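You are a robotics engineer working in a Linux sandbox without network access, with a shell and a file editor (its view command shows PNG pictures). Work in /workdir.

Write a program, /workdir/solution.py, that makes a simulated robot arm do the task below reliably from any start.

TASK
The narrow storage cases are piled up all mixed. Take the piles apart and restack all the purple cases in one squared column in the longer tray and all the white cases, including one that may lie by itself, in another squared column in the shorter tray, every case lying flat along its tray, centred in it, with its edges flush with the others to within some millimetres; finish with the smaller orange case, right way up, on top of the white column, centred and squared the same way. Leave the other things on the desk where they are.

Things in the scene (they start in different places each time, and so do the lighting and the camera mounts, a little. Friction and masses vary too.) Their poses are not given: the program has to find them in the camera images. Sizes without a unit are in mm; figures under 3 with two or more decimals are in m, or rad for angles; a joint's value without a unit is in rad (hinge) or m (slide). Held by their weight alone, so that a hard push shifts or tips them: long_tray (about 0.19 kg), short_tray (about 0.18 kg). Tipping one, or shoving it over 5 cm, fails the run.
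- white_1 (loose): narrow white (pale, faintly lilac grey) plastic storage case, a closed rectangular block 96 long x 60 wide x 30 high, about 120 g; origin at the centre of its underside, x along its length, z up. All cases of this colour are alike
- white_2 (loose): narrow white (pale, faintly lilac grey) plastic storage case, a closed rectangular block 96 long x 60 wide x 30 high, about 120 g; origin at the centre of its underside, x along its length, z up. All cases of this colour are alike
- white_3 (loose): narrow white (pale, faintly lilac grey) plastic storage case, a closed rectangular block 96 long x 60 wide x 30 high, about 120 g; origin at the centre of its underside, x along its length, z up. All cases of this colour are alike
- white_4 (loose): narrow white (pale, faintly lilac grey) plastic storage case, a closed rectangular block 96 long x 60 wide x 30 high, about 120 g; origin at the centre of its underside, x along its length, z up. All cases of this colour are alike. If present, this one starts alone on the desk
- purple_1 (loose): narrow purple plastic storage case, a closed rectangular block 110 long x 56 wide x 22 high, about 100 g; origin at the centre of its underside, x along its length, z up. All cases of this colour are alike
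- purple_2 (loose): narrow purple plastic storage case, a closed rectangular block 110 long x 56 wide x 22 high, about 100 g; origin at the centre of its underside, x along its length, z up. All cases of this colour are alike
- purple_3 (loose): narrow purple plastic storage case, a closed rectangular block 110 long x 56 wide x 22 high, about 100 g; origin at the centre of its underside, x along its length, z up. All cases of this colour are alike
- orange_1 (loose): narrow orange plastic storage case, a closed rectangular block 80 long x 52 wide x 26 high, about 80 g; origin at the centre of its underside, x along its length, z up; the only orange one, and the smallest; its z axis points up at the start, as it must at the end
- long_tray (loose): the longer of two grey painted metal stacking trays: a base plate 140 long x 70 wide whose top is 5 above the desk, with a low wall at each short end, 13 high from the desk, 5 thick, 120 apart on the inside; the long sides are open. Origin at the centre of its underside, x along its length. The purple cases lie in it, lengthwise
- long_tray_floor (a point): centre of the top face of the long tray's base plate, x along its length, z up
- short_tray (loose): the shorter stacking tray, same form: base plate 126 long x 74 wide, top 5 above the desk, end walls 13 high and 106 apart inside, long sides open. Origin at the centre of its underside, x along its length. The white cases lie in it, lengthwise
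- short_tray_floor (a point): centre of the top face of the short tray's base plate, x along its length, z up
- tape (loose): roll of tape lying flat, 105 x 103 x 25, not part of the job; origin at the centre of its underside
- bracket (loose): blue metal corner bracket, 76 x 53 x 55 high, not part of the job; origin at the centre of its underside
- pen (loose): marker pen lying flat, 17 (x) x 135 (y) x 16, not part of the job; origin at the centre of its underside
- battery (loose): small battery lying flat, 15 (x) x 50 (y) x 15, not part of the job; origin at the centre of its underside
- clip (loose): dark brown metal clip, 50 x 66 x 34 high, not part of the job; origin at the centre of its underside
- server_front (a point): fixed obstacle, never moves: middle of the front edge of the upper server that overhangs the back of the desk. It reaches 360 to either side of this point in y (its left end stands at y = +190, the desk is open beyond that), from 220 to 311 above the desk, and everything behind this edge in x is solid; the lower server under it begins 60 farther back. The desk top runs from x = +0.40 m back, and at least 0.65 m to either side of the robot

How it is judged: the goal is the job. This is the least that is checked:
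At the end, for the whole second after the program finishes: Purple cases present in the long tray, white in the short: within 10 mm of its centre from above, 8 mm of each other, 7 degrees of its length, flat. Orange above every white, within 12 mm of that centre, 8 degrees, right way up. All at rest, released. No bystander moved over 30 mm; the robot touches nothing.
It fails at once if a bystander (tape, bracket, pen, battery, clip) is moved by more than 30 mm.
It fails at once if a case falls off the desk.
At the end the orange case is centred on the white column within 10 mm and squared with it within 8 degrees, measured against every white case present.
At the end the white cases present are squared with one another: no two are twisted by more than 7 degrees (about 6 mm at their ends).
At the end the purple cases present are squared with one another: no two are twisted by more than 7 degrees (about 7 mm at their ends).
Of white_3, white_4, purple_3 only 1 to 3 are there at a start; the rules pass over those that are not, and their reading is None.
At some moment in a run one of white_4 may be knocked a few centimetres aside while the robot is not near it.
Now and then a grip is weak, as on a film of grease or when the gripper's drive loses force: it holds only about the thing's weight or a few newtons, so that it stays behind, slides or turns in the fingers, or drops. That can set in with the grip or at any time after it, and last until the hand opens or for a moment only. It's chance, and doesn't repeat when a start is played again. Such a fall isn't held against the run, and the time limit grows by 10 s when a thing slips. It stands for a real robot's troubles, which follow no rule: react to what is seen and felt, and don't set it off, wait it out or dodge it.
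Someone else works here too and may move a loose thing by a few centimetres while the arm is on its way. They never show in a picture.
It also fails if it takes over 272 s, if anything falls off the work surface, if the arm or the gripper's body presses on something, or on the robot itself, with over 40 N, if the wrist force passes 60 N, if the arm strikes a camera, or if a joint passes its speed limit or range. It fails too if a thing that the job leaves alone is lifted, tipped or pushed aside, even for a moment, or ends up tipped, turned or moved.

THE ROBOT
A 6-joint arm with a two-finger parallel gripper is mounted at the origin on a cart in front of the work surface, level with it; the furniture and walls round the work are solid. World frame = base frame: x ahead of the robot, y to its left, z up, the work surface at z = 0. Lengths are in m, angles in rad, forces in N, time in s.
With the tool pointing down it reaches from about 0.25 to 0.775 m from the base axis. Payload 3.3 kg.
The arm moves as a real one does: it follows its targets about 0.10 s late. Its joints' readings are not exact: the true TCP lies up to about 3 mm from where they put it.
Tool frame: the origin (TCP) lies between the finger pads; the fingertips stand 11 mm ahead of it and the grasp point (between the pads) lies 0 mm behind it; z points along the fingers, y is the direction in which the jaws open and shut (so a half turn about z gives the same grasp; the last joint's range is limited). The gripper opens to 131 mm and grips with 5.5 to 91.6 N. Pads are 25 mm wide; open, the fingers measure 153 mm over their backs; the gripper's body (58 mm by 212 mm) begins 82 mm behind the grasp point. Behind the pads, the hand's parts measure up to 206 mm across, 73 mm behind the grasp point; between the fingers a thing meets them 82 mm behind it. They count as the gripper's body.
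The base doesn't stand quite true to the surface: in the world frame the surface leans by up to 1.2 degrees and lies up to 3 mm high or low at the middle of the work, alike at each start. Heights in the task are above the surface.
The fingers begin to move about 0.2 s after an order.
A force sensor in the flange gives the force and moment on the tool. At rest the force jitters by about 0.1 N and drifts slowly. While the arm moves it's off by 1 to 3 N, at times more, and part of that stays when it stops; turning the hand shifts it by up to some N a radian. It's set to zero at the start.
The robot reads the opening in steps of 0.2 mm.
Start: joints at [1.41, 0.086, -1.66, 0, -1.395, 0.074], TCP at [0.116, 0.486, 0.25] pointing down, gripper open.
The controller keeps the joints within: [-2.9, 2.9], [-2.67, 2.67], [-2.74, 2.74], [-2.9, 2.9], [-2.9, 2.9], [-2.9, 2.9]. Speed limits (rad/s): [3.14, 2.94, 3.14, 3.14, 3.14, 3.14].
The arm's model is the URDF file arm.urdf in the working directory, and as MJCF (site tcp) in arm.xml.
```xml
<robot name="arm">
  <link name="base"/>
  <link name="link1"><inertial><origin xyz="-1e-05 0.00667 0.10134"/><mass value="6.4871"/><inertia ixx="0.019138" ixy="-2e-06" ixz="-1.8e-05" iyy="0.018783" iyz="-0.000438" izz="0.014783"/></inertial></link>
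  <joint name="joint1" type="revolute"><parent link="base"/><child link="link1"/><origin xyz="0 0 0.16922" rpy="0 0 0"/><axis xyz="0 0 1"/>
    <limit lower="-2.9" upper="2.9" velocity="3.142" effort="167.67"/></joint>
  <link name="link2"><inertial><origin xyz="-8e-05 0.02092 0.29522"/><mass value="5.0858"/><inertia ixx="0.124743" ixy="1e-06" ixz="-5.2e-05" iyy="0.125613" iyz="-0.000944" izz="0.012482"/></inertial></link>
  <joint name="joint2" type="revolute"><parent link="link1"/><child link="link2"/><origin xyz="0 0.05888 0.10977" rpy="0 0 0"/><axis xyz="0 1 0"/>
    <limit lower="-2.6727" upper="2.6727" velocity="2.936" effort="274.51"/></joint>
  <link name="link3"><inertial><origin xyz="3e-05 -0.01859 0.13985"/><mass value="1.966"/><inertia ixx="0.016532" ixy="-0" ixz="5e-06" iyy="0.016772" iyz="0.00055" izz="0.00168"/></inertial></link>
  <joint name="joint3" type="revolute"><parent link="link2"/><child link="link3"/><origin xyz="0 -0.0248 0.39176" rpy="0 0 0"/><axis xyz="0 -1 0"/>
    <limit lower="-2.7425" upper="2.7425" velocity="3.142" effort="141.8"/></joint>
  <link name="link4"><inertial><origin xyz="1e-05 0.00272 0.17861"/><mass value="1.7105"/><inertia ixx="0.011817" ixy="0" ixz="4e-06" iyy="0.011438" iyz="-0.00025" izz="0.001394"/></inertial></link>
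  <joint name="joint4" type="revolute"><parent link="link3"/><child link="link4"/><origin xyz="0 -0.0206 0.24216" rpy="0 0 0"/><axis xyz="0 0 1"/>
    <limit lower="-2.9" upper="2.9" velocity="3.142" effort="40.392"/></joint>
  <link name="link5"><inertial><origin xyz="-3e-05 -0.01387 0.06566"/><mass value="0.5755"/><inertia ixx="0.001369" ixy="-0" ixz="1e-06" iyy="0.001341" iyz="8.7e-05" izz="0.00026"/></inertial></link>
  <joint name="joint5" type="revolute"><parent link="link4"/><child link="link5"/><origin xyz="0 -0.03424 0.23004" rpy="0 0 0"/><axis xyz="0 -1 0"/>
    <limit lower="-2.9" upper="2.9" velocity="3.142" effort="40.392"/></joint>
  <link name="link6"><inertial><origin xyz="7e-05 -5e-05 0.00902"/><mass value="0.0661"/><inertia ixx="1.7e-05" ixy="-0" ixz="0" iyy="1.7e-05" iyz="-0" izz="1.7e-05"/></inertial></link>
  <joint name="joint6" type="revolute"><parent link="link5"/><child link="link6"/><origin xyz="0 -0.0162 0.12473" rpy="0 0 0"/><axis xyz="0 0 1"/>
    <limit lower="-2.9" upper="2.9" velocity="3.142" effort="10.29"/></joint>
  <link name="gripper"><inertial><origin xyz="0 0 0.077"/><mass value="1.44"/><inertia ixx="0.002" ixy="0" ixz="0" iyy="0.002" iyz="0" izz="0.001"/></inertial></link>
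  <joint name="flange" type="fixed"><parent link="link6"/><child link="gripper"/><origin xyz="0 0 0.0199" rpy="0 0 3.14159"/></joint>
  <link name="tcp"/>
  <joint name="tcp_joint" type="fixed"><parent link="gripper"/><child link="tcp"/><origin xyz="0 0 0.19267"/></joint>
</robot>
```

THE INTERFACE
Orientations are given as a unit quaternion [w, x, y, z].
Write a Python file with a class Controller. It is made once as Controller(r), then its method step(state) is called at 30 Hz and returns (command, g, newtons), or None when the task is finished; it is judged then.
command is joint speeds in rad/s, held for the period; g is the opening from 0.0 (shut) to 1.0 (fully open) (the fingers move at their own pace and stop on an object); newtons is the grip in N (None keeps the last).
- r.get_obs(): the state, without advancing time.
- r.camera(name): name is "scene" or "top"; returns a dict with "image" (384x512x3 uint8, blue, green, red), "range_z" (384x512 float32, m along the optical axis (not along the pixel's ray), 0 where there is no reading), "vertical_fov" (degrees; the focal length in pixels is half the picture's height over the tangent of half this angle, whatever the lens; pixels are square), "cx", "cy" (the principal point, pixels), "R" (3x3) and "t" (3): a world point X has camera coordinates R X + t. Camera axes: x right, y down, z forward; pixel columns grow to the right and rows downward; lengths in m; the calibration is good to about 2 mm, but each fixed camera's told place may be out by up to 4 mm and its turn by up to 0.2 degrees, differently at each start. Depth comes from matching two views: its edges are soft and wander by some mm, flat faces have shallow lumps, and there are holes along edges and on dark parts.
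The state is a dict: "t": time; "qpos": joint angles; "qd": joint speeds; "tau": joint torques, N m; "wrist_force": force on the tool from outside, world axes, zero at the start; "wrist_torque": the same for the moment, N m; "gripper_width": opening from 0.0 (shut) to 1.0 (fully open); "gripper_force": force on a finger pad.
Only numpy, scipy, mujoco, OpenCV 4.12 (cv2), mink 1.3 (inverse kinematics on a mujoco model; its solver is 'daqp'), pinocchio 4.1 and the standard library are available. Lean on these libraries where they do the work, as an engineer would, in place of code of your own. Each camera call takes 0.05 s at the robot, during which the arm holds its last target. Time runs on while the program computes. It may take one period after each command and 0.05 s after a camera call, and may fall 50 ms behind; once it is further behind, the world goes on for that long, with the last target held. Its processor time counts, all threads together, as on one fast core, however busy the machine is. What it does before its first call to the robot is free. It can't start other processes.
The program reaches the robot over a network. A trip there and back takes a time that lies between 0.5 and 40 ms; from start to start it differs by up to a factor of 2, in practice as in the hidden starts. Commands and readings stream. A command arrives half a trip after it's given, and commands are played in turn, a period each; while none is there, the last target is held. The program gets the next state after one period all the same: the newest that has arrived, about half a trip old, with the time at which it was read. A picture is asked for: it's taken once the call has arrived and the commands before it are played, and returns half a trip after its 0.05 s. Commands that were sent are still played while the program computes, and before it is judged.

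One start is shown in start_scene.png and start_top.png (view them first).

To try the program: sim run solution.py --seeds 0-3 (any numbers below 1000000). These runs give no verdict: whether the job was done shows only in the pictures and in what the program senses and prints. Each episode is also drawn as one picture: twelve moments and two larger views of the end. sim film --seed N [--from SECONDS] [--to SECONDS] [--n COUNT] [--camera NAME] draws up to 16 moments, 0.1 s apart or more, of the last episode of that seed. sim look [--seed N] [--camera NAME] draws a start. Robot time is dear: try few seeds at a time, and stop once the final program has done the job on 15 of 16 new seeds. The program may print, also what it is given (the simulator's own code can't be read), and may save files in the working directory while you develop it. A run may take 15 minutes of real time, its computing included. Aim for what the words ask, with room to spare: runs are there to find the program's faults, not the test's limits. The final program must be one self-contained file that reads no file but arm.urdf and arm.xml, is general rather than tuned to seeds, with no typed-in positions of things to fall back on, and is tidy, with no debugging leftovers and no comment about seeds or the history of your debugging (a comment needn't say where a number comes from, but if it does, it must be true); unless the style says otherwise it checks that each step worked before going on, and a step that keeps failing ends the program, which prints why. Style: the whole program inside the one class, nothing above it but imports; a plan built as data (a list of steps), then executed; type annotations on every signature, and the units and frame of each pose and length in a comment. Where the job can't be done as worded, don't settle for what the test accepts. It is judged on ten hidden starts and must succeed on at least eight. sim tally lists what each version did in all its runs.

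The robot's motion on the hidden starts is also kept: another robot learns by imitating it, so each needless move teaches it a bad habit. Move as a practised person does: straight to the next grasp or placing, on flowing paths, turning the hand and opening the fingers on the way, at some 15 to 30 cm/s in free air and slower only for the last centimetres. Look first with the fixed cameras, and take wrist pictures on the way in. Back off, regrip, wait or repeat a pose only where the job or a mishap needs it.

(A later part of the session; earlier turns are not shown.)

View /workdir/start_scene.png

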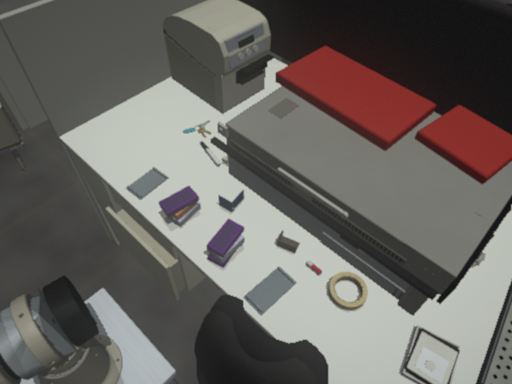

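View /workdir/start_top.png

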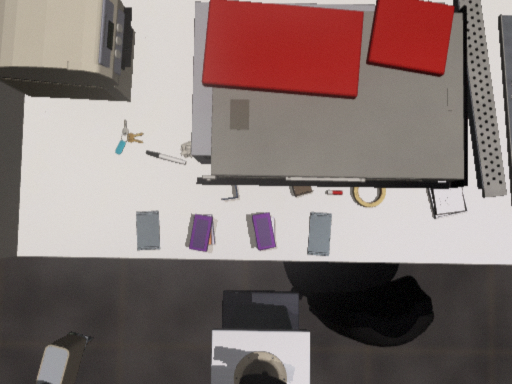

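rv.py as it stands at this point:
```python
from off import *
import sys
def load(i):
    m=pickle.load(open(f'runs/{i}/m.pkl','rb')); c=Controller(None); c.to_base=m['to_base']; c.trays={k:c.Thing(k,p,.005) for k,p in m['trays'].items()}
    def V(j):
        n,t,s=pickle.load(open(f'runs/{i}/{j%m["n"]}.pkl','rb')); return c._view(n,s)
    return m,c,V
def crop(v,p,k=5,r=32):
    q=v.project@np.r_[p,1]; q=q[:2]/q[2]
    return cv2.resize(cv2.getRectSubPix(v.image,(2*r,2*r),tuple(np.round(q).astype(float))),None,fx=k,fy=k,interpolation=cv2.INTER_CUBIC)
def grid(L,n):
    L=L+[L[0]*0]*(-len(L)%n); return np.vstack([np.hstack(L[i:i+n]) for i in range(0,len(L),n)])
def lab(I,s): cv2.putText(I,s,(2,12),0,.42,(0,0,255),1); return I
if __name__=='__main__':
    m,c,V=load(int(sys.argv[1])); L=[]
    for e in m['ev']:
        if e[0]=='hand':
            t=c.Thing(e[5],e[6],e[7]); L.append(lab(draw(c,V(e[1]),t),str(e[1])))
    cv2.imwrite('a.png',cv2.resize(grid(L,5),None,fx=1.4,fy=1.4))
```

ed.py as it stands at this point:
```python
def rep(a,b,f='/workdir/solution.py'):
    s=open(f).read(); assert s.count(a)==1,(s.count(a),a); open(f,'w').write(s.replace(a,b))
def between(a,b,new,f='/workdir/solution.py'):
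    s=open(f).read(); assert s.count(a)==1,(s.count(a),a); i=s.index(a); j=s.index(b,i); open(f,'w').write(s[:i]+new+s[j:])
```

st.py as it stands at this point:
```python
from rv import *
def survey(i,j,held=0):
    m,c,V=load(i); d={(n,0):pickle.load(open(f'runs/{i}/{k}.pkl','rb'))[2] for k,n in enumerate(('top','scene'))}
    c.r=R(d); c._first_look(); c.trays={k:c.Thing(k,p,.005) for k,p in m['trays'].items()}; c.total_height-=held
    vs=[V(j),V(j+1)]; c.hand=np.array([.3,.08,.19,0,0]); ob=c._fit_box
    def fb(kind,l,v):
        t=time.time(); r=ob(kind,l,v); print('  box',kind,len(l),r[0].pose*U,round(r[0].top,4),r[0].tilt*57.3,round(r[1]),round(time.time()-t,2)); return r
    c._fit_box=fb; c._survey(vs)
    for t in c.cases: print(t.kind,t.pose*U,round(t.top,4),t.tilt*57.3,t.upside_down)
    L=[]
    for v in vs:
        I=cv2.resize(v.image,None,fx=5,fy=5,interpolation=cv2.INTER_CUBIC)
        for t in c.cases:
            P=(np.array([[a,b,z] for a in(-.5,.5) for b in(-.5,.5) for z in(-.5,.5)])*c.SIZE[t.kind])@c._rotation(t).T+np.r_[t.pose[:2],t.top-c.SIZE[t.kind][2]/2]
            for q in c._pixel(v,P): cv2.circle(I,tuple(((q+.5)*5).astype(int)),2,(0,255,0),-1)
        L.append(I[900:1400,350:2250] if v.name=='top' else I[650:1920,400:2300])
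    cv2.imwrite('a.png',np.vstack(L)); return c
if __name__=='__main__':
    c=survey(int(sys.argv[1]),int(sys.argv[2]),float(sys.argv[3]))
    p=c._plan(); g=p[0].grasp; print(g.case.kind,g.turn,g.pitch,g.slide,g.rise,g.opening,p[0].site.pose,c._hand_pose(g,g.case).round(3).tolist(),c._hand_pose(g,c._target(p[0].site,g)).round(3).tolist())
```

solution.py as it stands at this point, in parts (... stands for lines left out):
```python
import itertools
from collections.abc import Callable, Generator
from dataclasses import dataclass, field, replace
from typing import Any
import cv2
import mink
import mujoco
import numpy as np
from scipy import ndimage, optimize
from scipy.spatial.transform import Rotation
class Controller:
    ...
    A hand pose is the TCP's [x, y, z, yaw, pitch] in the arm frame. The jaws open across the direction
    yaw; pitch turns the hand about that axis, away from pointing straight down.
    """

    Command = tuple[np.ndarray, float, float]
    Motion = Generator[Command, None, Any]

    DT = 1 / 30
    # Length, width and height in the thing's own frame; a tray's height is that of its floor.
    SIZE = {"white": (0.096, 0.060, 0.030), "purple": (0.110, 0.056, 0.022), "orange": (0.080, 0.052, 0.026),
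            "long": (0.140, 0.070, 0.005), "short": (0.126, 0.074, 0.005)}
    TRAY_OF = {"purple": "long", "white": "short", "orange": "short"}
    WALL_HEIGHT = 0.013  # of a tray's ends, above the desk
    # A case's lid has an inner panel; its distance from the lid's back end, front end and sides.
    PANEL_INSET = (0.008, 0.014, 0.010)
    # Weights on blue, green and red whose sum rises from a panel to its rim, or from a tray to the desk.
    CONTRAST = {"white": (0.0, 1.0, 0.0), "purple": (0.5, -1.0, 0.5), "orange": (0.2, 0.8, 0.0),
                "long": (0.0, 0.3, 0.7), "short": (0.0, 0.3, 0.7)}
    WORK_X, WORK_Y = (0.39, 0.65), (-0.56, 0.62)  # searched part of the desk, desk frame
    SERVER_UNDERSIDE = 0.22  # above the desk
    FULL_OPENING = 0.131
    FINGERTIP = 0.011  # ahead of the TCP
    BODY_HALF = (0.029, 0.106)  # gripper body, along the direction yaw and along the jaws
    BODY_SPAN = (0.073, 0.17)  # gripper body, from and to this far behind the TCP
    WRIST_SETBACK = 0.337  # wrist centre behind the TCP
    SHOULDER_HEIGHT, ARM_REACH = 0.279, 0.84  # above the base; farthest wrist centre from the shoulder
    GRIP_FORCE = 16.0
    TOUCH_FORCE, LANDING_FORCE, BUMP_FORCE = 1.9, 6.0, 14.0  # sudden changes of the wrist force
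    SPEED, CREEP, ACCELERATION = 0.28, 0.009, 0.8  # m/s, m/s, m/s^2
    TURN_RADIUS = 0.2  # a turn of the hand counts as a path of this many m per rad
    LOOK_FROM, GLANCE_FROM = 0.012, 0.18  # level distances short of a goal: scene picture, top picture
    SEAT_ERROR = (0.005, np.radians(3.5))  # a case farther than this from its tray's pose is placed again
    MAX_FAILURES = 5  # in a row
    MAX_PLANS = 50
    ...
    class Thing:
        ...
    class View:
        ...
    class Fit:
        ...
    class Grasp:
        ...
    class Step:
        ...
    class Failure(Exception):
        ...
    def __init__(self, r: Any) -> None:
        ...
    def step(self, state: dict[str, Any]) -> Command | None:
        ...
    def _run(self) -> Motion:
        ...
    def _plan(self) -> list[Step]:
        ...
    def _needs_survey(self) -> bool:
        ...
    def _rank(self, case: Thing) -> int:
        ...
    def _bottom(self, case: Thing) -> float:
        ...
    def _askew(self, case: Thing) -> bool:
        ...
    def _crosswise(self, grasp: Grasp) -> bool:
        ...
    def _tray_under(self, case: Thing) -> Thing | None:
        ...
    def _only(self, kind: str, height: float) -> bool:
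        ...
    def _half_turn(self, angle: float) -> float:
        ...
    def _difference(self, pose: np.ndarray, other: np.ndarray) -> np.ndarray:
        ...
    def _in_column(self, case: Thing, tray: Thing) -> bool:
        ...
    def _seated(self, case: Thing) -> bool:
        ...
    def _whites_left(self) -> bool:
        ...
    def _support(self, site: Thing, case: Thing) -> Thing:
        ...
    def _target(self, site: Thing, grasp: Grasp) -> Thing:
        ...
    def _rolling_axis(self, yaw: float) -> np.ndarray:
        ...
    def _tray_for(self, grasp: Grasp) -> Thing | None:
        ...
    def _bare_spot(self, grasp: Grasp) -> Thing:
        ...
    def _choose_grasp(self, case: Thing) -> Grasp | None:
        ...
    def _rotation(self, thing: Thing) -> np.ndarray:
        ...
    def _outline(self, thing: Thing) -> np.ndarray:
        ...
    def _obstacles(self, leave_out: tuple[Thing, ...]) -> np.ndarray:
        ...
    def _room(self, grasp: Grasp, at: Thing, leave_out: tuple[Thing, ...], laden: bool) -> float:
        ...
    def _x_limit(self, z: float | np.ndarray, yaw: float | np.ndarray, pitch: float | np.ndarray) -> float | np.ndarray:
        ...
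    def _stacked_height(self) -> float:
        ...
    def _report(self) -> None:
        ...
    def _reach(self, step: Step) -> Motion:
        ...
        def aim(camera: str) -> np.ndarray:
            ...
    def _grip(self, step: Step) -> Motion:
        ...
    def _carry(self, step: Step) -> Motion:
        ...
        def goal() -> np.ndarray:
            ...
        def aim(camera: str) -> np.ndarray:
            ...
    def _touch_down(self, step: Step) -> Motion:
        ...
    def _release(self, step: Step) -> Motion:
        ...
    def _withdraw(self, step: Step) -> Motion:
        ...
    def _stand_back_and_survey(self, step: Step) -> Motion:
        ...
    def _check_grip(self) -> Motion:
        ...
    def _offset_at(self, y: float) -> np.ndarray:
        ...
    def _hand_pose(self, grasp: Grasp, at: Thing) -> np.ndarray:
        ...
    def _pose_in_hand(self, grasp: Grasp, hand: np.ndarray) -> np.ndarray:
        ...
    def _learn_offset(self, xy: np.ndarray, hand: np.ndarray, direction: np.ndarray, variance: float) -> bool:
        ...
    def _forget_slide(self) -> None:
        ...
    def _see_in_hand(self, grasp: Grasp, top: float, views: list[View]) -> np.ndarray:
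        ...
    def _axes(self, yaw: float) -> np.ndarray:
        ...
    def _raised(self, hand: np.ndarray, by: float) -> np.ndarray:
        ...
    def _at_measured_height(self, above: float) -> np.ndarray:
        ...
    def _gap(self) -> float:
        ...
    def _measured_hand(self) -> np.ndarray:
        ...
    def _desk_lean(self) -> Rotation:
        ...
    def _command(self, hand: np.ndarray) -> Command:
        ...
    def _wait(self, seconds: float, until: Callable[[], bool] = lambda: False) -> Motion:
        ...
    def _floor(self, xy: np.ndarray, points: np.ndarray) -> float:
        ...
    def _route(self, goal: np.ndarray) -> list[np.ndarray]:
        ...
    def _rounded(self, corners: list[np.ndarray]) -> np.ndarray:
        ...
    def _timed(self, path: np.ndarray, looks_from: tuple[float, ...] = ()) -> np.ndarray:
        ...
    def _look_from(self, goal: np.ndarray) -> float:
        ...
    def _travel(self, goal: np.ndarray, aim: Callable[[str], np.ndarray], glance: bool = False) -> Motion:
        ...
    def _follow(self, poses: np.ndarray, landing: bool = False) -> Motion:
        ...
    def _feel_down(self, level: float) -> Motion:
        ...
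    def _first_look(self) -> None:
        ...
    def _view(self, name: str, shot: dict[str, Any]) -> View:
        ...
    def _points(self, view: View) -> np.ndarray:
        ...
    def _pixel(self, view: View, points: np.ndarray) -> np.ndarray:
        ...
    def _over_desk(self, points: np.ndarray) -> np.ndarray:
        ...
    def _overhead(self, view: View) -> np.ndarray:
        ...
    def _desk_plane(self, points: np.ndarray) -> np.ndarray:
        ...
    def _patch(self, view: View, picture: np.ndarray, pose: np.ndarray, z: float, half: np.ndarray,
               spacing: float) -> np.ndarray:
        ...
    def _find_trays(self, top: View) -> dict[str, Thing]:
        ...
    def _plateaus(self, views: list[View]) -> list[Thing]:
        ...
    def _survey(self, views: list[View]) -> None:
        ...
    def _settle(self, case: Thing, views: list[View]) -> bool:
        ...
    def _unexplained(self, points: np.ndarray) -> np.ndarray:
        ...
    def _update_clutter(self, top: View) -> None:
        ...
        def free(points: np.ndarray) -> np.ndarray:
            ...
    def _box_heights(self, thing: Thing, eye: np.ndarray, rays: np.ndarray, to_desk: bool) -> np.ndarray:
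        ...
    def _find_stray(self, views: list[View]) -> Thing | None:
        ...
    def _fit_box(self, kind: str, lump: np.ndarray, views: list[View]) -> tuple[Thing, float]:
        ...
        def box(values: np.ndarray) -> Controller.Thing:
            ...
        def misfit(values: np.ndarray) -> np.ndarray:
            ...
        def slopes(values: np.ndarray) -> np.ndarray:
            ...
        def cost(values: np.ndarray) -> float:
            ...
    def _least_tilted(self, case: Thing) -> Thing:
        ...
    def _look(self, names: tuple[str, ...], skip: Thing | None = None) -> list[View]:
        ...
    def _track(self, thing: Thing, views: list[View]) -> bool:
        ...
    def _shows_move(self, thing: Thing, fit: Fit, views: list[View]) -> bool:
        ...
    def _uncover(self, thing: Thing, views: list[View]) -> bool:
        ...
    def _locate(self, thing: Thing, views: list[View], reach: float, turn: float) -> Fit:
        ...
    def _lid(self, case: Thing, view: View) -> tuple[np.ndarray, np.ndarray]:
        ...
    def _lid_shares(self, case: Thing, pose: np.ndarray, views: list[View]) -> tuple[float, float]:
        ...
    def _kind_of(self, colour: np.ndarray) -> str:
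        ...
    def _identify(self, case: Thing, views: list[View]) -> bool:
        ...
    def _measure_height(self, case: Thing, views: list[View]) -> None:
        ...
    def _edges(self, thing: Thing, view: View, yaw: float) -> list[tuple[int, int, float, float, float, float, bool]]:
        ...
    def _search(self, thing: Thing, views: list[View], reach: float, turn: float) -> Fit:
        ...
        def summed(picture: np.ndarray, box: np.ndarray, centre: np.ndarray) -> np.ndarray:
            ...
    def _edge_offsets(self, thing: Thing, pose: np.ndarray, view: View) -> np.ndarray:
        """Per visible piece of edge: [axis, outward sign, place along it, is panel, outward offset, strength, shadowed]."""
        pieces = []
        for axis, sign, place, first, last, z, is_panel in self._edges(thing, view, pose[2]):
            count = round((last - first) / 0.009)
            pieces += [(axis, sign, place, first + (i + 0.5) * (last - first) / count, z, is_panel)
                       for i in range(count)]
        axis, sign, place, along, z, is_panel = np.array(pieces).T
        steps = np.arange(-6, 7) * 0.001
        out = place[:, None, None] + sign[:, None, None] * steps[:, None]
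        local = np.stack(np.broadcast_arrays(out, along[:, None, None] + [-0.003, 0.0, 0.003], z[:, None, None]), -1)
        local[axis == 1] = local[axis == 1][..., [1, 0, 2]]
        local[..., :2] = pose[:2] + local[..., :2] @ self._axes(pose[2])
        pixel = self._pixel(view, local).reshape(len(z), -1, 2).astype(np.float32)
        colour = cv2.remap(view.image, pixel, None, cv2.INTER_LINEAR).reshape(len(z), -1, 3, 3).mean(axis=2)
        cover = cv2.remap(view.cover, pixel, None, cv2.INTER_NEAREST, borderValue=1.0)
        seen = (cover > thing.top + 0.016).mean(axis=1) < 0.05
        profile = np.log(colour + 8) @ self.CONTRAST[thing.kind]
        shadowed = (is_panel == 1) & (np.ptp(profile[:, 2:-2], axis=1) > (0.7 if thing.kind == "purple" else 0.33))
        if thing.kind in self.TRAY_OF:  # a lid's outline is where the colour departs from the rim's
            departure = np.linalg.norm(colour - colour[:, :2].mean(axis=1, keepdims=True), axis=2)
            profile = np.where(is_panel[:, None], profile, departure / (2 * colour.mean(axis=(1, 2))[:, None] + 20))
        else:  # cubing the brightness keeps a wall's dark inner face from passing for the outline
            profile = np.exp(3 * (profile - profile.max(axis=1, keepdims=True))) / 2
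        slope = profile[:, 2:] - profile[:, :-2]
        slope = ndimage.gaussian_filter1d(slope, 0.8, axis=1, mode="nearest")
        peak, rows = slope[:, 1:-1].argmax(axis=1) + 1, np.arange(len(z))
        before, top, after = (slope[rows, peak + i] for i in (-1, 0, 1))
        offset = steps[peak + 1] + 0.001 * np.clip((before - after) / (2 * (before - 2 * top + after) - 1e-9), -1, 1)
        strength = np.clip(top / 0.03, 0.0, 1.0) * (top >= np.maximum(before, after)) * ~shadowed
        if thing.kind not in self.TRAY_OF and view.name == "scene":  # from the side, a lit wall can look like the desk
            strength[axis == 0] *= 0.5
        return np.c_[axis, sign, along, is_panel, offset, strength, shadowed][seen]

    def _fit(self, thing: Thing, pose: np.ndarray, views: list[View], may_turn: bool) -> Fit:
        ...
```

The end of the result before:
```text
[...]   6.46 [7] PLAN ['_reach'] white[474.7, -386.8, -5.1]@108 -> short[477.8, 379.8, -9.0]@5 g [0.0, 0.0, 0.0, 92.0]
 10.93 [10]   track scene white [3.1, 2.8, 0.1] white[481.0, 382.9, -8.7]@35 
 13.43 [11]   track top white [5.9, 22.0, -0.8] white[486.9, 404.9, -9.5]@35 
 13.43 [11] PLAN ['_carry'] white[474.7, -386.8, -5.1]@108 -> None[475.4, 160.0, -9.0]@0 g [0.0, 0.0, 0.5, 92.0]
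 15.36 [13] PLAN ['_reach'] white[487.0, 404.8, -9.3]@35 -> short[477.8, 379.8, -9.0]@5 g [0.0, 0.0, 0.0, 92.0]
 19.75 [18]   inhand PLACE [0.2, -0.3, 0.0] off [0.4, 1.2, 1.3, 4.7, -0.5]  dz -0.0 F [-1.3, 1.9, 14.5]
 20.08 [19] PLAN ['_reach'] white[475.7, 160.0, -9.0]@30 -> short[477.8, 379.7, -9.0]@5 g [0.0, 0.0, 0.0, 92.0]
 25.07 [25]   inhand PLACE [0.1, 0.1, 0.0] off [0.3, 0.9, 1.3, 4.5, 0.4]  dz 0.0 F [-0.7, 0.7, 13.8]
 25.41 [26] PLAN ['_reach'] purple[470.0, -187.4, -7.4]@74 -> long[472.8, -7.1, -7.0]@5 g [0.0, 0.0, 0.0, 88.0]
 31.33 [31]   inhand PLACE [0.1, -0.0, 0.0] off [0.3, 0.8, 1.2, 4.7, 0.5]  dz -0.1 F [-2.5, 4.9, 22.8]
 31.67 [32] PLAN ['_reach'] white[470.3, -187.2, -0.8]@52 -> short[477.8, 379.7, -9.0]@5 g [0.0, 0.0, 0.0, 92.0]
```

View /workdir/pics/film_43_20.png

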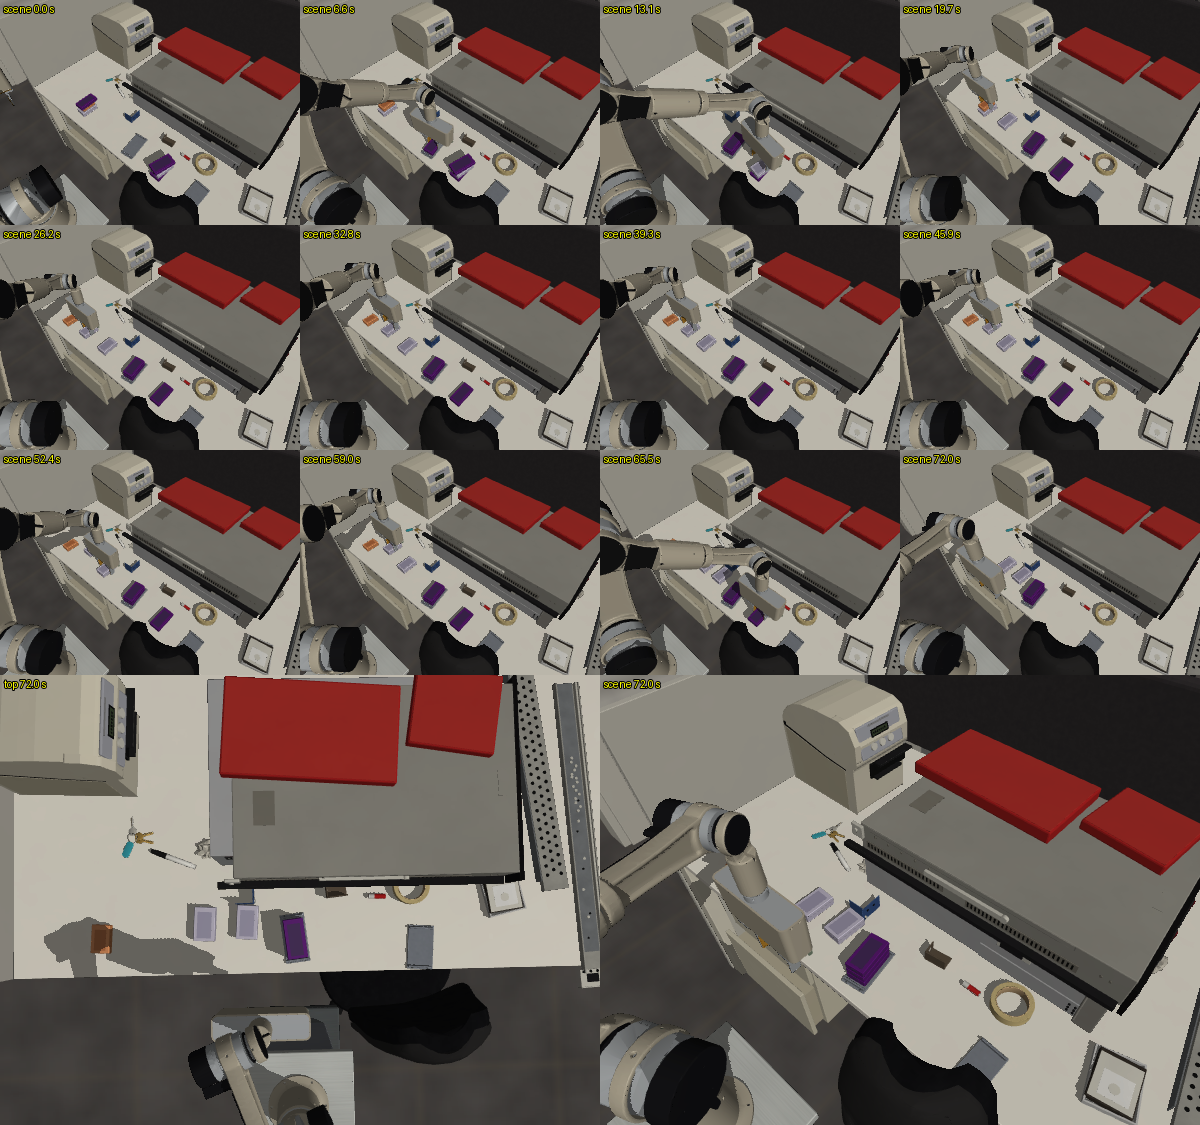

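```bash
cd /workdir && cat off.py; cat > v9.py <<'E'
from rv import *
i=int(sys.argv[1]); c=Controller(None)
d={(n,0):pickle.load(open(f'runs/{i}/{k}.pkl','rb'))[2] for k,n in enumerate(('top','scene'))}
c.r=R(d); os_=c._search
def s(t,v,a,b):
    f=os_(t,v,a,b)
    if a==.05: print(t.kind,t.pose*U,None if f.pose is None else f.pose*U,f.support,f.share)
    return f
c._search=s; c._first_look()
cv2.imwrite('b.png',cv2.resize(d['top',0]['image'][170:290,60:450],None,fx=4,fy=4,interpolation=cv2.INTER_CUBIC))
E
python v9.py 25; sed -n 1,14p logs/11.txt | cut -c1-140
```

View /workdir/b.png

```text
import pickle, numpy as np, cv2, time
from solution import Controller
np.set_printoptions(precision=1,suppress=True,linewidth=200)
U=np.array([1e3,1e3,57.3])
class R:
    def __init__(s,d,k=0): s.d=d; s.k=k
    def camera(s,n): return s.d[n,s.k]
def draw(c,v,t,pose=None):
    pose=t.pose if pose is None else pose
    I=c._patch(v,v.image,pose,t.top,np.array([120,80]),.0007).copy()
    if t.kind:
      L,W=np.array(c.SIZE[t.kind][:2])/2/.0007
      for sx in(-1,1):
        for sy in(-1,1):
            p=np.array([120+sx*L,80+sy*W]); 
            for q in (p-[sx*10,0],p-[0,sy*10]): cv2.line(I,tuple((p*16).astype(int)),tuple((q*16).astype(int)),(0,255,0),1,cv2.LINE_AA,4)
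    return I
if __name__=='__main__':
  rows=[]
  for i in range(12):
    d=pickle.load(open(f'data/g{i}.pkl','rb')); c=Controller(R(d)); t=time.process_time(); c._first_look(); 
    print(i,round(time.process_time()-t,2),'shift',c.offset[:4]/.4*1e3,'srv',round(c.server_x,3),len(c.clutter),'desk',c.desk@[.48,0,1]*1e3)
    V=[c._view(n,d[n,1]) for n in('top','scene')]; row=[]
    for t in [*c.trays.values(),*c.cases]:
        f=[c._fit(t,t.pose,[v],True) for v in V]
        print('   ',t.kind,round(t.top*1e3,1),round(c._lid(t,V[0])[1].mean()*1e3,1),t.pose*U,[None if x.pose is None else (x.pose-t.pose)*U for x in f])
        row.append(np.vstack([draw(c,v,t) for v in V]))
    rows.append(np.hstack(row+[row[0]*0]*(5-len(row))))
  cv2.imwrite('a.png',np.vstack([rows[i] for i in(4,5,8,10)]))
long [ 484. -378.    0.] None 11.0 0.0
short [ 484. -378.    0.] None 11.0 0.0
long [456.  -6.   0.] [475.2  -4.1   7.8] 36.0 0.7333333333333333
short [456.  -6.   0.] None 11.0 0.0
long [ 472. -126.    0.] None 11.0 0.0
short [ 472. -126.    0.] None 11.0 0.0
long [476. 442.   0.] None 11.0 0.0
short [476. 442.   0.] [506.1 429.1  -0.5] 20.0 0.6153846153846154
  0.00 [1] PLAN ['_reach'] white[455.1, 3.1, -12.4]@30 -> short[459.7, -374.2, 5.4]@5 g [0.0, 0.0, 0.0, 92.0] | purple[483.3, 388.8, 7.8]@78
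  4.13 [4]   inhand pick [0.9, 3.6, 0.0] off [3.1, -1.3, -4.4, 0.0, -0.0]  dz 0.0 F [-4.6, -2.4, 4.5]
  7.70 [6]   inhand PLACE [0.0, 0.0, 0.0] off [3.1, -1.3, -4.4, 0.0, -0.0] NOFIT dz 0.0 F [-6.2, -2.1, 8.0]
  8.06 [7] PLAN ['_reach'] white[469.1, 194.2, 23.7]@52 -> short[459.6, -374.2, 5.4]@5 g [-0.0, 0.0, 0.0, 92.0] | purple[483.4, 388.9, 8.0]@
 10.43 [8]   track scene white [2.2, 0.9, 0.1] white[464.0, -375.1, 5.6]@35 
 11.29 [9]   track top white [-4.7, -1.3, -1.4] white[459.3, -376.4, 4.1]@39 
 11.62 [10]   track scene white [4.0, 1.1, 1.6] white[463.3, -375.2, 5.7]@39 
 11.62 [10]   inhand pick [0.0, 0.3, 0.0] off [3.3, -1.2, -4.5, -0.4, 0.3]  dz 0.0 F [-2.6, -2.6, 0.9]
 14.03 [11] PLAN ['_carry'] white[469.2, 194.3, 24.0]@52 -> None[465.0, -15.0, 5.4]@0 g [-0.0, 0.0, 0.3, 92.0] | purple[483.4, 388.7, 8.2]@7
 15.49 [12]   track scene None [3.1, 4.8, -12.1] purple[472.3, 199.0, 11.8]@22 
 16.55 [13]   track top white [-4.1, 0.1, -1.2] white[459.1, -375.2, 4.4]@40 
 16.55 [13]   track top short [-19.5, -10.3, 0.1] short[440.1, -384.5, 5.5]@5 
 16.78 [13] PLAN ['_reach'] white[459.1, -375.2, 4.4]@40 -> short[440.1, -384.5, 5.5]@5 g [0.0, 0.0, 0.0, 92.0] | purple[483.4, 388.8, 8.0]@
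 19.62 [16]   inhand pick [0.0, 0.0, 0.0] off [3.3, -1.2, -4.5, -0.4, 0.4] NOFIT dz 0.0 F [-2.9, -3.0, 0.5]
```

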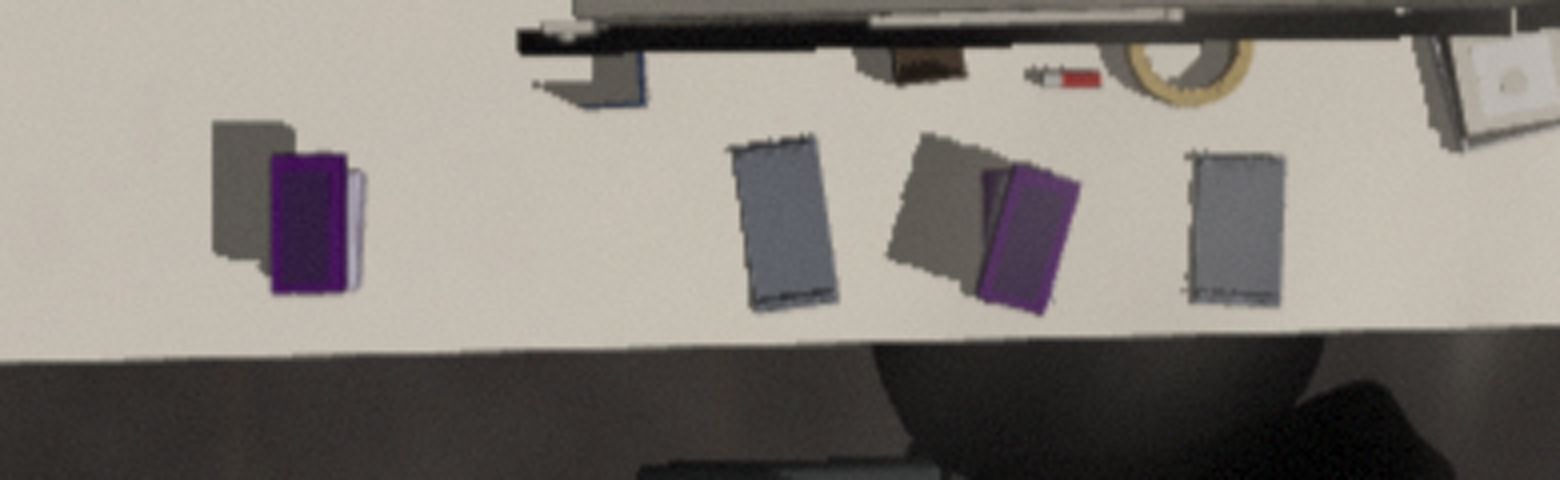

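```bash
cd /workdir && cat > firsts.py <<'E'
from rv import *
def firsts():
    for i in range(12): yield f'g{i}',pickle.load(open(f'data/g{i}.pkl','rb'))
    for i in (12,13,14,15,16,18,19,21,22,23,24,25,27): yield f'r{i}',{(n,0):pickle.load(open(f'runs/{i}/{k}.pkl','rb'))[2] for k,n in enumerate(('top','scene'))}
E
cat > v10.py <<'E'
from firsts import *
L=[]
for nm,d in firsts():
    c=Controller(R(d)); c._first_look(); v=c._view('top',d['top',0]); P=c._points(v); o=c._over_desk(P)&(abs(P[...,2])<.01)
    desk=np.median(v.image[o],0); I=v.image.astype(np.float32)/desk
    B=I[...,0]-I[...,2]
    sh=o&(I[...,2]<.8)&(abs(B)<.03); sh=cv2.erode(sh.astype(np.uint8),np.ones((3,3)))>0
    s=[]
    for t in c.trays.values():
        h=np.array([15,8]); s.append(f"{t.kind} br {c._patch(v,I[...,2].astype('f'),t.pose,.005,h,.003).mean():.2f} B {c._patch(v,B.astype('f'),t.pose,.005,h,.003).mean():.3f} h {c._patch(v,v.height,t.pose,.005,h,.003).mean()*1e3:.1f}")
    print(nm,desk,*s,'noise',round(B[o].std(),3))
    L.append(np.vstack([cv2.cvtColor(v.image[200:270,110:410],6),np.clip(B*1000+60,0,255).astype(np.uint8)[200:270,110:410]]))
cv2.imwrite('b.png',cv2.resize(grid(L[9:],4),None,fx=1.6,fy=1.6))
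E
python v10.py
```

View /workdir/b.png

```text
g0 [189. 208. 219.] long br 0.47 B 0.091 h 4.3 short br 0.48 B 0.090 h 6.0 noise 0.03
g1 [217. 218. 222.] long br 0.53 B 0.043 h 3.1 short br 0.54 B 0.042 h 5.5 noise 0.027
g2 [201. 209. 217.] long br 0.59 B 0.077 h 4.6 short br 0.62 B 0.082 h 5.1 noise 0.029
g3 [211. 206. 207.] long br 0.69 B -0.001 h 4.6 short br 0.71 B -0.001 h 6.6 noise 0.024
g4 [211. 209. 211.] long br 0.77 B 0.057 h 2.8 short br 0.77 B 0.056 h 4.5 noise 0.03
g5 [184. 182. 187.] long br 0.75 B 0.084 h 5.0 short br 0.70 B 0.085 h 3.3 noise 0.028
g6 [189. 188. 192.] long br 0.64 B 0.052 h 6.6 short br 0.66 B 0.053 h 5.0 noise 0.024
g7 [205. 205. 209.] long br 0.62 B 0.062 h 3.7 short br 0.63 B 0.061 h 5.6 noise 0.031
g8 [221. 214. 213.] long br 0.67 B -0.056 h 4.7 short br 0.72 B -0.059 h 6.2 noise 0.032
g9 [204. 216. 227.] long br 0.54 B 0.066 h 3.6 short br 0.58 B 0.075 h 5.3 noise 0.025
g10 [187. 196. 205.] long br 0.48 B 0.107 h 1.6 short br 0.46 B 0.104 h 6.4 noise 0.033
g11 [208. 209. 213.] long br 0.75 B 0.061 h 5.7 short br 0.67 B 0.055 h 1.2 noise 0.023
r12 [221. 214. 213.] long br 0.67 B -0.056 h 4.7 short br 0.72 B -0.059 h 6.2 noise 0.032
r13 [197. 208. 213.] long br 0.59 B 0.092 h 5.8 short br 0.62 B 0.096 h 6.0 noise 0.025
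r14 [187. 196. 205.] long br 0.48 B 0.107 h 1.6 short br 0.46 B 0.104 h 6.4 noise 0.033
r15 [204. 216. 227.] long br 0.54 B 0.066 h 3.6 short br 0.58 B 0.075 h 5.3 noise 0.025
r16 [209. 209. 213.] long br 0.71 B 0.071 h 3.7 short br 0.70 B 0.071 h 5.4 noise 0.031
r18 [200. 212. 223.] long br 0.56 B 0.084 h 3.4 short br 0.54 B 0.083 h 4.1 noise 0.029
r19 [212. 212. 213.] long br 0.68 B 0.034 h 5.0 short br 0.70 B 0.036 h 4.8 noise 0.02
r21 [189. 198. 200.] long br 0.55 B 0.064 h 2.8 short br 0.57 B 0.065 h 6.0 noise 0.027
r22 [169. 185. 185.] long br 0.66 B 0.049 h 2.5 short br 0.65 B 0.048 h 3.5 noise 0.022
r23 [186. 199. 209.] long br 0.52 B 0.099 h 3.0 short br 0.52 B 0.099 h 4.0 noise 0.027
r24 [200. 198. 201.] long br 0.61 B 0.047 h 4.2 short br 0.61 B 0.049 h 4.6 noise 0.026
r25 [176. 187. 194.] long br 0.49 B 0.099 h 4.6 short br 0.43 B 0.027 h 17.2 noise 0.027
r27 [213. 209. 213.] long br 0.74 B 0.055 h 4.9 short br 0.73 B 0.053 h 4.0 noise 0.023
```

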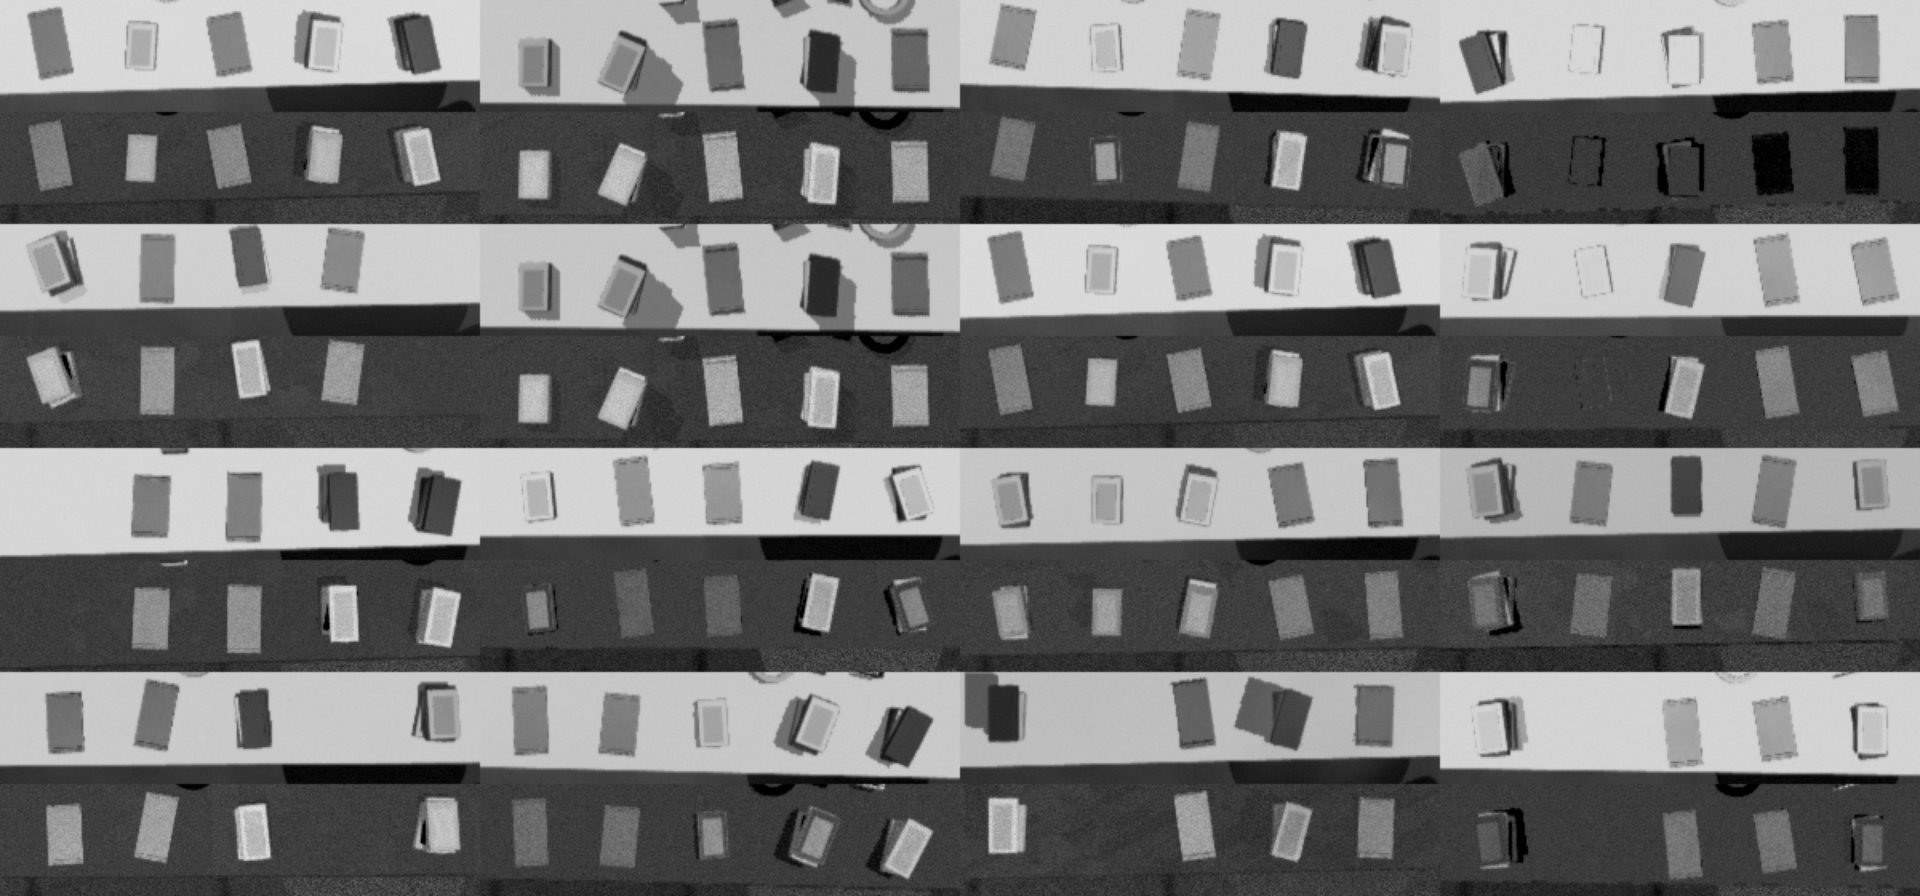

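```bash
cd /workdir && cp solution.py sol_bak1.py && cat > p2.py <<'E'
from ed import *
rep("""        else:  # cubing the brightness keeps a wall's dark inner face from passing for the outline
            profile = np.exp(3 * (profile - profile.max(axis=1, keepdims=True))) / 2
""","""        else:  # cubing the brightness keeps a wall's dark inner face from passing for the outline
            profile = np.exp(3 * (profile - profile.max(axis=1, keepdims=True))) / 2
            if self.CH and seen.any():
                floor, _ = self._lid(replace(thing, pose=pose), view)
                if len(floor) > 40:
                    desk = np.median(colour[seen, -1], axis=0)
                    tint = np.array([1 / desk[0], 0.0, -1 / desk[2]])
                    blueness = np.median(floor @ tint)
                    share = max(blueness, 0.0) ** 2 / (blueness ** 2 + self.CH ** 2)
                    profile = (1 - share) * profile - share * 0.4 * colour @ tint / max(blueness, 1e-3)
""")
rep("    DT = 1 / 30\n","    DT = 1 / 30\n    CH = 0.04\n")
E
python p2.py; cat > v11.py <<'E'
from firsts import *
for nm,d in firsts():
    Controller.CH=.04
    c=Controller(R(d)); c._first_look(); V=[c._view(n,d[n,0]) for n in('top','scene')]
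    for t in c.trays.values():
        s=[]; ref=None
        for v in V:
            for ch in(.04,0):
                c.CH=ch; f=c._search(t,[v],.02,.25)
                if ref is None: ref=t.pose if f.pose is None else f.pose
                s.append(f"{'-' if f.pose is None else str((f.pose-ref)*U):>17} {f.support:2.0f} {f.share:.2f}")
        print(f"{nm:4}{t.kind:6}{t.pose[1]*1e3:5.0f}",*s,sep='|')
E
python v11.py
```

```text
g0  long     -1|       [0. 0. 0.] 43 0.93|    [0.1 0.3 0.1] 42 0.93|                - 11 0.00| [-1.   0.1  0.1] 44 1.00
g0  short  -382|       [0. 0. 0.] 40 0.88|    [0.2 0.7 0. ] 42 1.00| [-1.4  0.3  0.7] 30 1.00| [-0.1  0.4  0.1] 31 1.00
g1  long   -185|       [0. 0. 0.] 44 1.00| [ 0.5 -0.5 -0.2] 38 0.80|                - 11 0.00| [-1.7 -0.5 -0.3] 44 1.00
g1  short     4|       [0. 0. 0.] 42 1.00| [ 0.1 -1.2 -0. ] 38 0.85|                - 11 0.00| [-1.7 -0.5  0.2] 42 1.00
g2  long    383|       [0. 0. 0.] 37 0.88| [ 2.3 -0.7  0.3] 39 1.00| [ 0.4  0.4 -0.4] 34 0.67| [ 0.2 -1.3  0.7] 43 0.97
g2  short   197|       [0. 0. 0.] 42 1.00| [ 0.2 -0.3  0.2] 40 0.92|                - 11 0.00| [-2.2 -1.3  0. ] 42 1.00
g3  long    193|       [0. 0. 0.] 41 0.90| [-0.1 -0.   0. ] 41 0.90| [-1.9 -0.4  0.4] 44 1.00| [-1.9 -0.4  0.4] 44 1.00
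g3  short    -0|       [0. 0. 0.] 41 0.96|    [ 0.  0. -0.] 41 0.96| [-1.5 -0.7  0.4] 42 1.00| [-1.5 -0.7  0.4] 42 1.00
g4  long   -186|       [0. 0. 0.] 44 1.00|    [0.5 0.3 1.1] 44 1.00| [-0.8 -0.3  0.5] 41 0.79| [-1.3 -0.8  0.5] 44 1.00
g4  short   381|       [0. 0. 0.] 40 0.88| [-0.2 -0.3 -0.2] 41 0.96|                - 11 0.00| [-3.3 -0.1 -0.3] 38 0.75
g5  long      5|       [0. 0. 0.] 42 0.92|    [0.3 0.1 0.3] 42 0.93|                - 11 0.00| [-1.6  0.1  0. ] 44 1.00
g5  short   378|       [0. 0. 0.] 40 0.88| [-0.1 -0.4  0.7] 37 0.88|                - 11 0.00| [-2.1  0.7  0.6] 42 1.00
g6  long   -185|       [0. 0. 0.] 44 1.00| [-0.2 -0.1  0.2] 42 0.93|                - 11 0.00| [-2.6 -0.5 -0. ] 44 1.00
g6  short   191|       [0. 0. 0.] 42 1.00| [-0.1 -0.3 -0.1] 40 0.94|                - 11 0.00| [-2.2  0.1 -0.4] 42 1.00
g7  long   -183|       [0. 0. 0.] 43 0.93|    [0.2 0.3 0. ] 43 0.97| [-1.9 -0.   0.5] 35 0.70| [-0.7 -0.2  0.6] 39 1.00
g7  short  -374|       [0. 0. 0.] 40 0.88| [ 0.5  0.4 -0.3] 42 1.00| [-0.5 -0.3 -0.1] 25 1.00| [ 0.7 -0.3  0.4] 27 1.00
g8  long   -379|       [0. 0. 0.] 43 0.97|       [0. 0. 0.] 43 0.97| [ 0.1  0.5 -0.2] 27 1.00| [ 0.1  0.5 -0.2] 27 1.00
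g8  short  -194|       [0. 0. 0.] 38 0.88|       [0. 0. 0.] 38 0.88| [-0.9 -0.5 -0.2] 39 1.00| [-0.9 -0.5 -0.2] 39 1.00
g9  long    378|       [0. 0. 0.] 43 0.93| [ 0.3 -0.2  0.2] 44 1.00|                - 11 0.00|                - 11 0.00
g9  short     8|       [0. 0. 0.] 41 0.94| [ 0.4  0.3 -0.2] 42 1.00|                - 11 0.00| [-1.9 -0.7 -0. ] 41 0.94
g10 long      2|       [0. 0. 0.] 44 1.00| [-1.3 -0.1  0.6] 29 0.64|                - 11 0.00| [-3.6 -1.7  0.1] 44 1.00
g10 short  -381|       [0. 0. 0.] 39 0.81|                - 11 0.00| [-2.5 -0.  -0.5] 28 1.00| [-1.5 -0.8  0. ] 28 0.95
g11 long     -7|       [0. 0. 0.] 44 1.00| [ 0.2 -0.1  0.1] 40 0.87|                - 11 0.00| [-1.7 -0.3  0.2] 44 1.00
g11 short   380|       [0. 0. 0.] 42 1.00| [ 0.3 -0.4 -0.3] 42 1.00| [-0.6 -0.6 -0.3] 40 0.88| [-1.  -0.7 -0. ] 42 1.00
r12 long   -379|       [0. 0. 0.] 43 0.97|       [0. 0. 0.] 43 0.97| [ 0.1  0.5 -0.2] 27 1.00| [ 0.1  0.5 -0.2] 27 1.00
r12 short  -194|       [0. 0. 0.] 38 0.88|       [0. 0. 0.] 38 0.88| [-0.9 -0.5 -0.2] 39 1.00| [-0.9 -0.5 -0.2] 39 1.00
r13 long    189|       [0. 0. 0.] 36 0.78| [ 2.5  0.5 -1.3] 37 0.86|                - 11 0.00| [-0.8 -0.1 -0.6] 44 1.00
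r13 short  -193|       [0. 0. 0.] 41 0.94|    [0.  0.2 0.1] 42 1.00|                - 11 0.00| [-2.2 -1.  -0.1] 42 1.00
r14 long      2|       [0. 0. 0.] 44 1.00| [-1.3 -0.1  0.6] 29 0.64|                - 11 0.00| [-3.6 -1.7  0.1] 44 1.00
r14 short  -381|       [0. 0. 0.] 39 0.81|                - 11 0.00| [-2.5 -0.  -0.5] 28 1.00| [-1.5 -0.8  0. ] 28 0.95
r15 long    378|       [0. 0. 0.] 43 0.93| [ 0.3 -0.2  0.2] 44 1.00|                - 11 0.00|                - 11 0.00
r15 short     8|       [0. 0. 0.] 41 0.94| [ 0.4  0.3 -0.2] 42 1.00|                - 11 0.00| [-1.9 -0.7 -0. ] 41 0.94
r16 long   -187|       [0. 0. 0.] 44 1.00| [ 0.2  0.5 -0.2] 44 1.00|                - 11 0.00| [-0.7 -0.  -0. ] 36 0.62
r16 short  -385|       [0. 0. 0.] 42 1.00| [ 0.2  0.5 -0. ] 42 1.00| [-2.2 -0.4 -0.7] 26 1.00| [-0.8 -0.3  0.3] 26 1.00
r18 long      5|       [0. 0. 0.] 41 0.79| [-1.6 -0.2 -1. ] 39 0.83|                - 11 0.00| [-2.5 -0.1 -0.6] 44 1.00
r18 short   195|       [0. 0. 0.] 41 0.94| [ 0.1 -0.1  0.2] 40 0.92|                - 11 0.00| [-0.8 -0.2  0. ] 42 1.00
r19 long    191|       [0. 0. 0.] 44 1.00| [ 0.2 -0.  -0.1] 43 0.93|                - 11 0.00| [-1.9 -0.6 -0.3] 40 0.71
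r19 short     7|       [0. 0. 0.] 41 0.96|    [0.1 0.1 0.1] 37 0.88|                - 11 0.00| [-1.6 -0.1  0.3] 39 0.81
r21 long   -380|       [0. 0. 0.] 43 0.97|    [0.4 0.3 0. ] 44 1.00| [-2.  -0.5 -0.2] 30 1.00| [-0.6 -0.4  0. ] 30 1.00
r21 short  -188|       [0. 0. 0.] 42 1.00| [ 0.2  0.3 -0.2] 42 1.00|                - 11 0.00| [-0.1 -0.5  0.1] 42 1.00
r22 long   -181|       [0. 0. 0.] 44 1.00| [-0.2  0.5  0. ] 44 1.00| [-3.1  0.8  0.3] 37 0.70| [-1.4 -0.   0.2] 41 1.00
r22 short   191|       [0. 0. 0.] 42 1.00| [-0.4  0.  -0.1] 42 1.00|                - 11 0.00| [-2.5  0.1  0.1] 42 1.00
r23 long    190|       [0. 0. 0.] 42 0.86| [ 0.4 -0.5  0.2] 44 1.00|                - 11 0.00| [-0.8 -0.1 -0.2] 44 1.00
r23 short   382|       [0. 0. 0.] 40 0.94| [ 0.1 -0.6  0.3] 40 0.92|                - 11 0.00| [-1.1 -0.5  0. ] 41 0.96
r24 long    383|       [0. 0. 0.] 44 1.00| [-0.3 -0.1  0.1] 44 1.00|                - 11 0.00| [-1.6 -1.2  0.3] 43 0.93
r24 short   197|       [0. 0. 0.] 42 1.00|    [0.3 0.2 0.1] 42 1.00| [-1.3  0.2 -0.1] 38 0.75| [-1.4 -0.3  0. ] 42 1.00
r25 long      0|       [0. 0. 0.] 42 0.86| [ 0.2  2.  -1.3] 33 0.63|                - 11 0.00| [-1.2  0.9 -0.1] 43 0.97
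r25 short  -378|       [0. 0. 0.] 38 0.75|                - 11 0.00| [-2.6 -0.3 -0.4] 26 1.00| [-0.7  1.5 -0.8] 19 0.61
r27 long      3|       [0. 0. 0.] 40 1.00| [ 0.7 -0.2 -0.6] 35 0.80| [-2.1 -0.4 -0.2] 41 0.79| [-2.1 -1.1 -0.3] 44 1.00
r27 short  -190|       [0. 0. 0.] 42 1.00|    [0.  0.2 0.2] 39 0.92|                - 11 0.00| [-2.1 -0.7  0.1] 40 1.00
```

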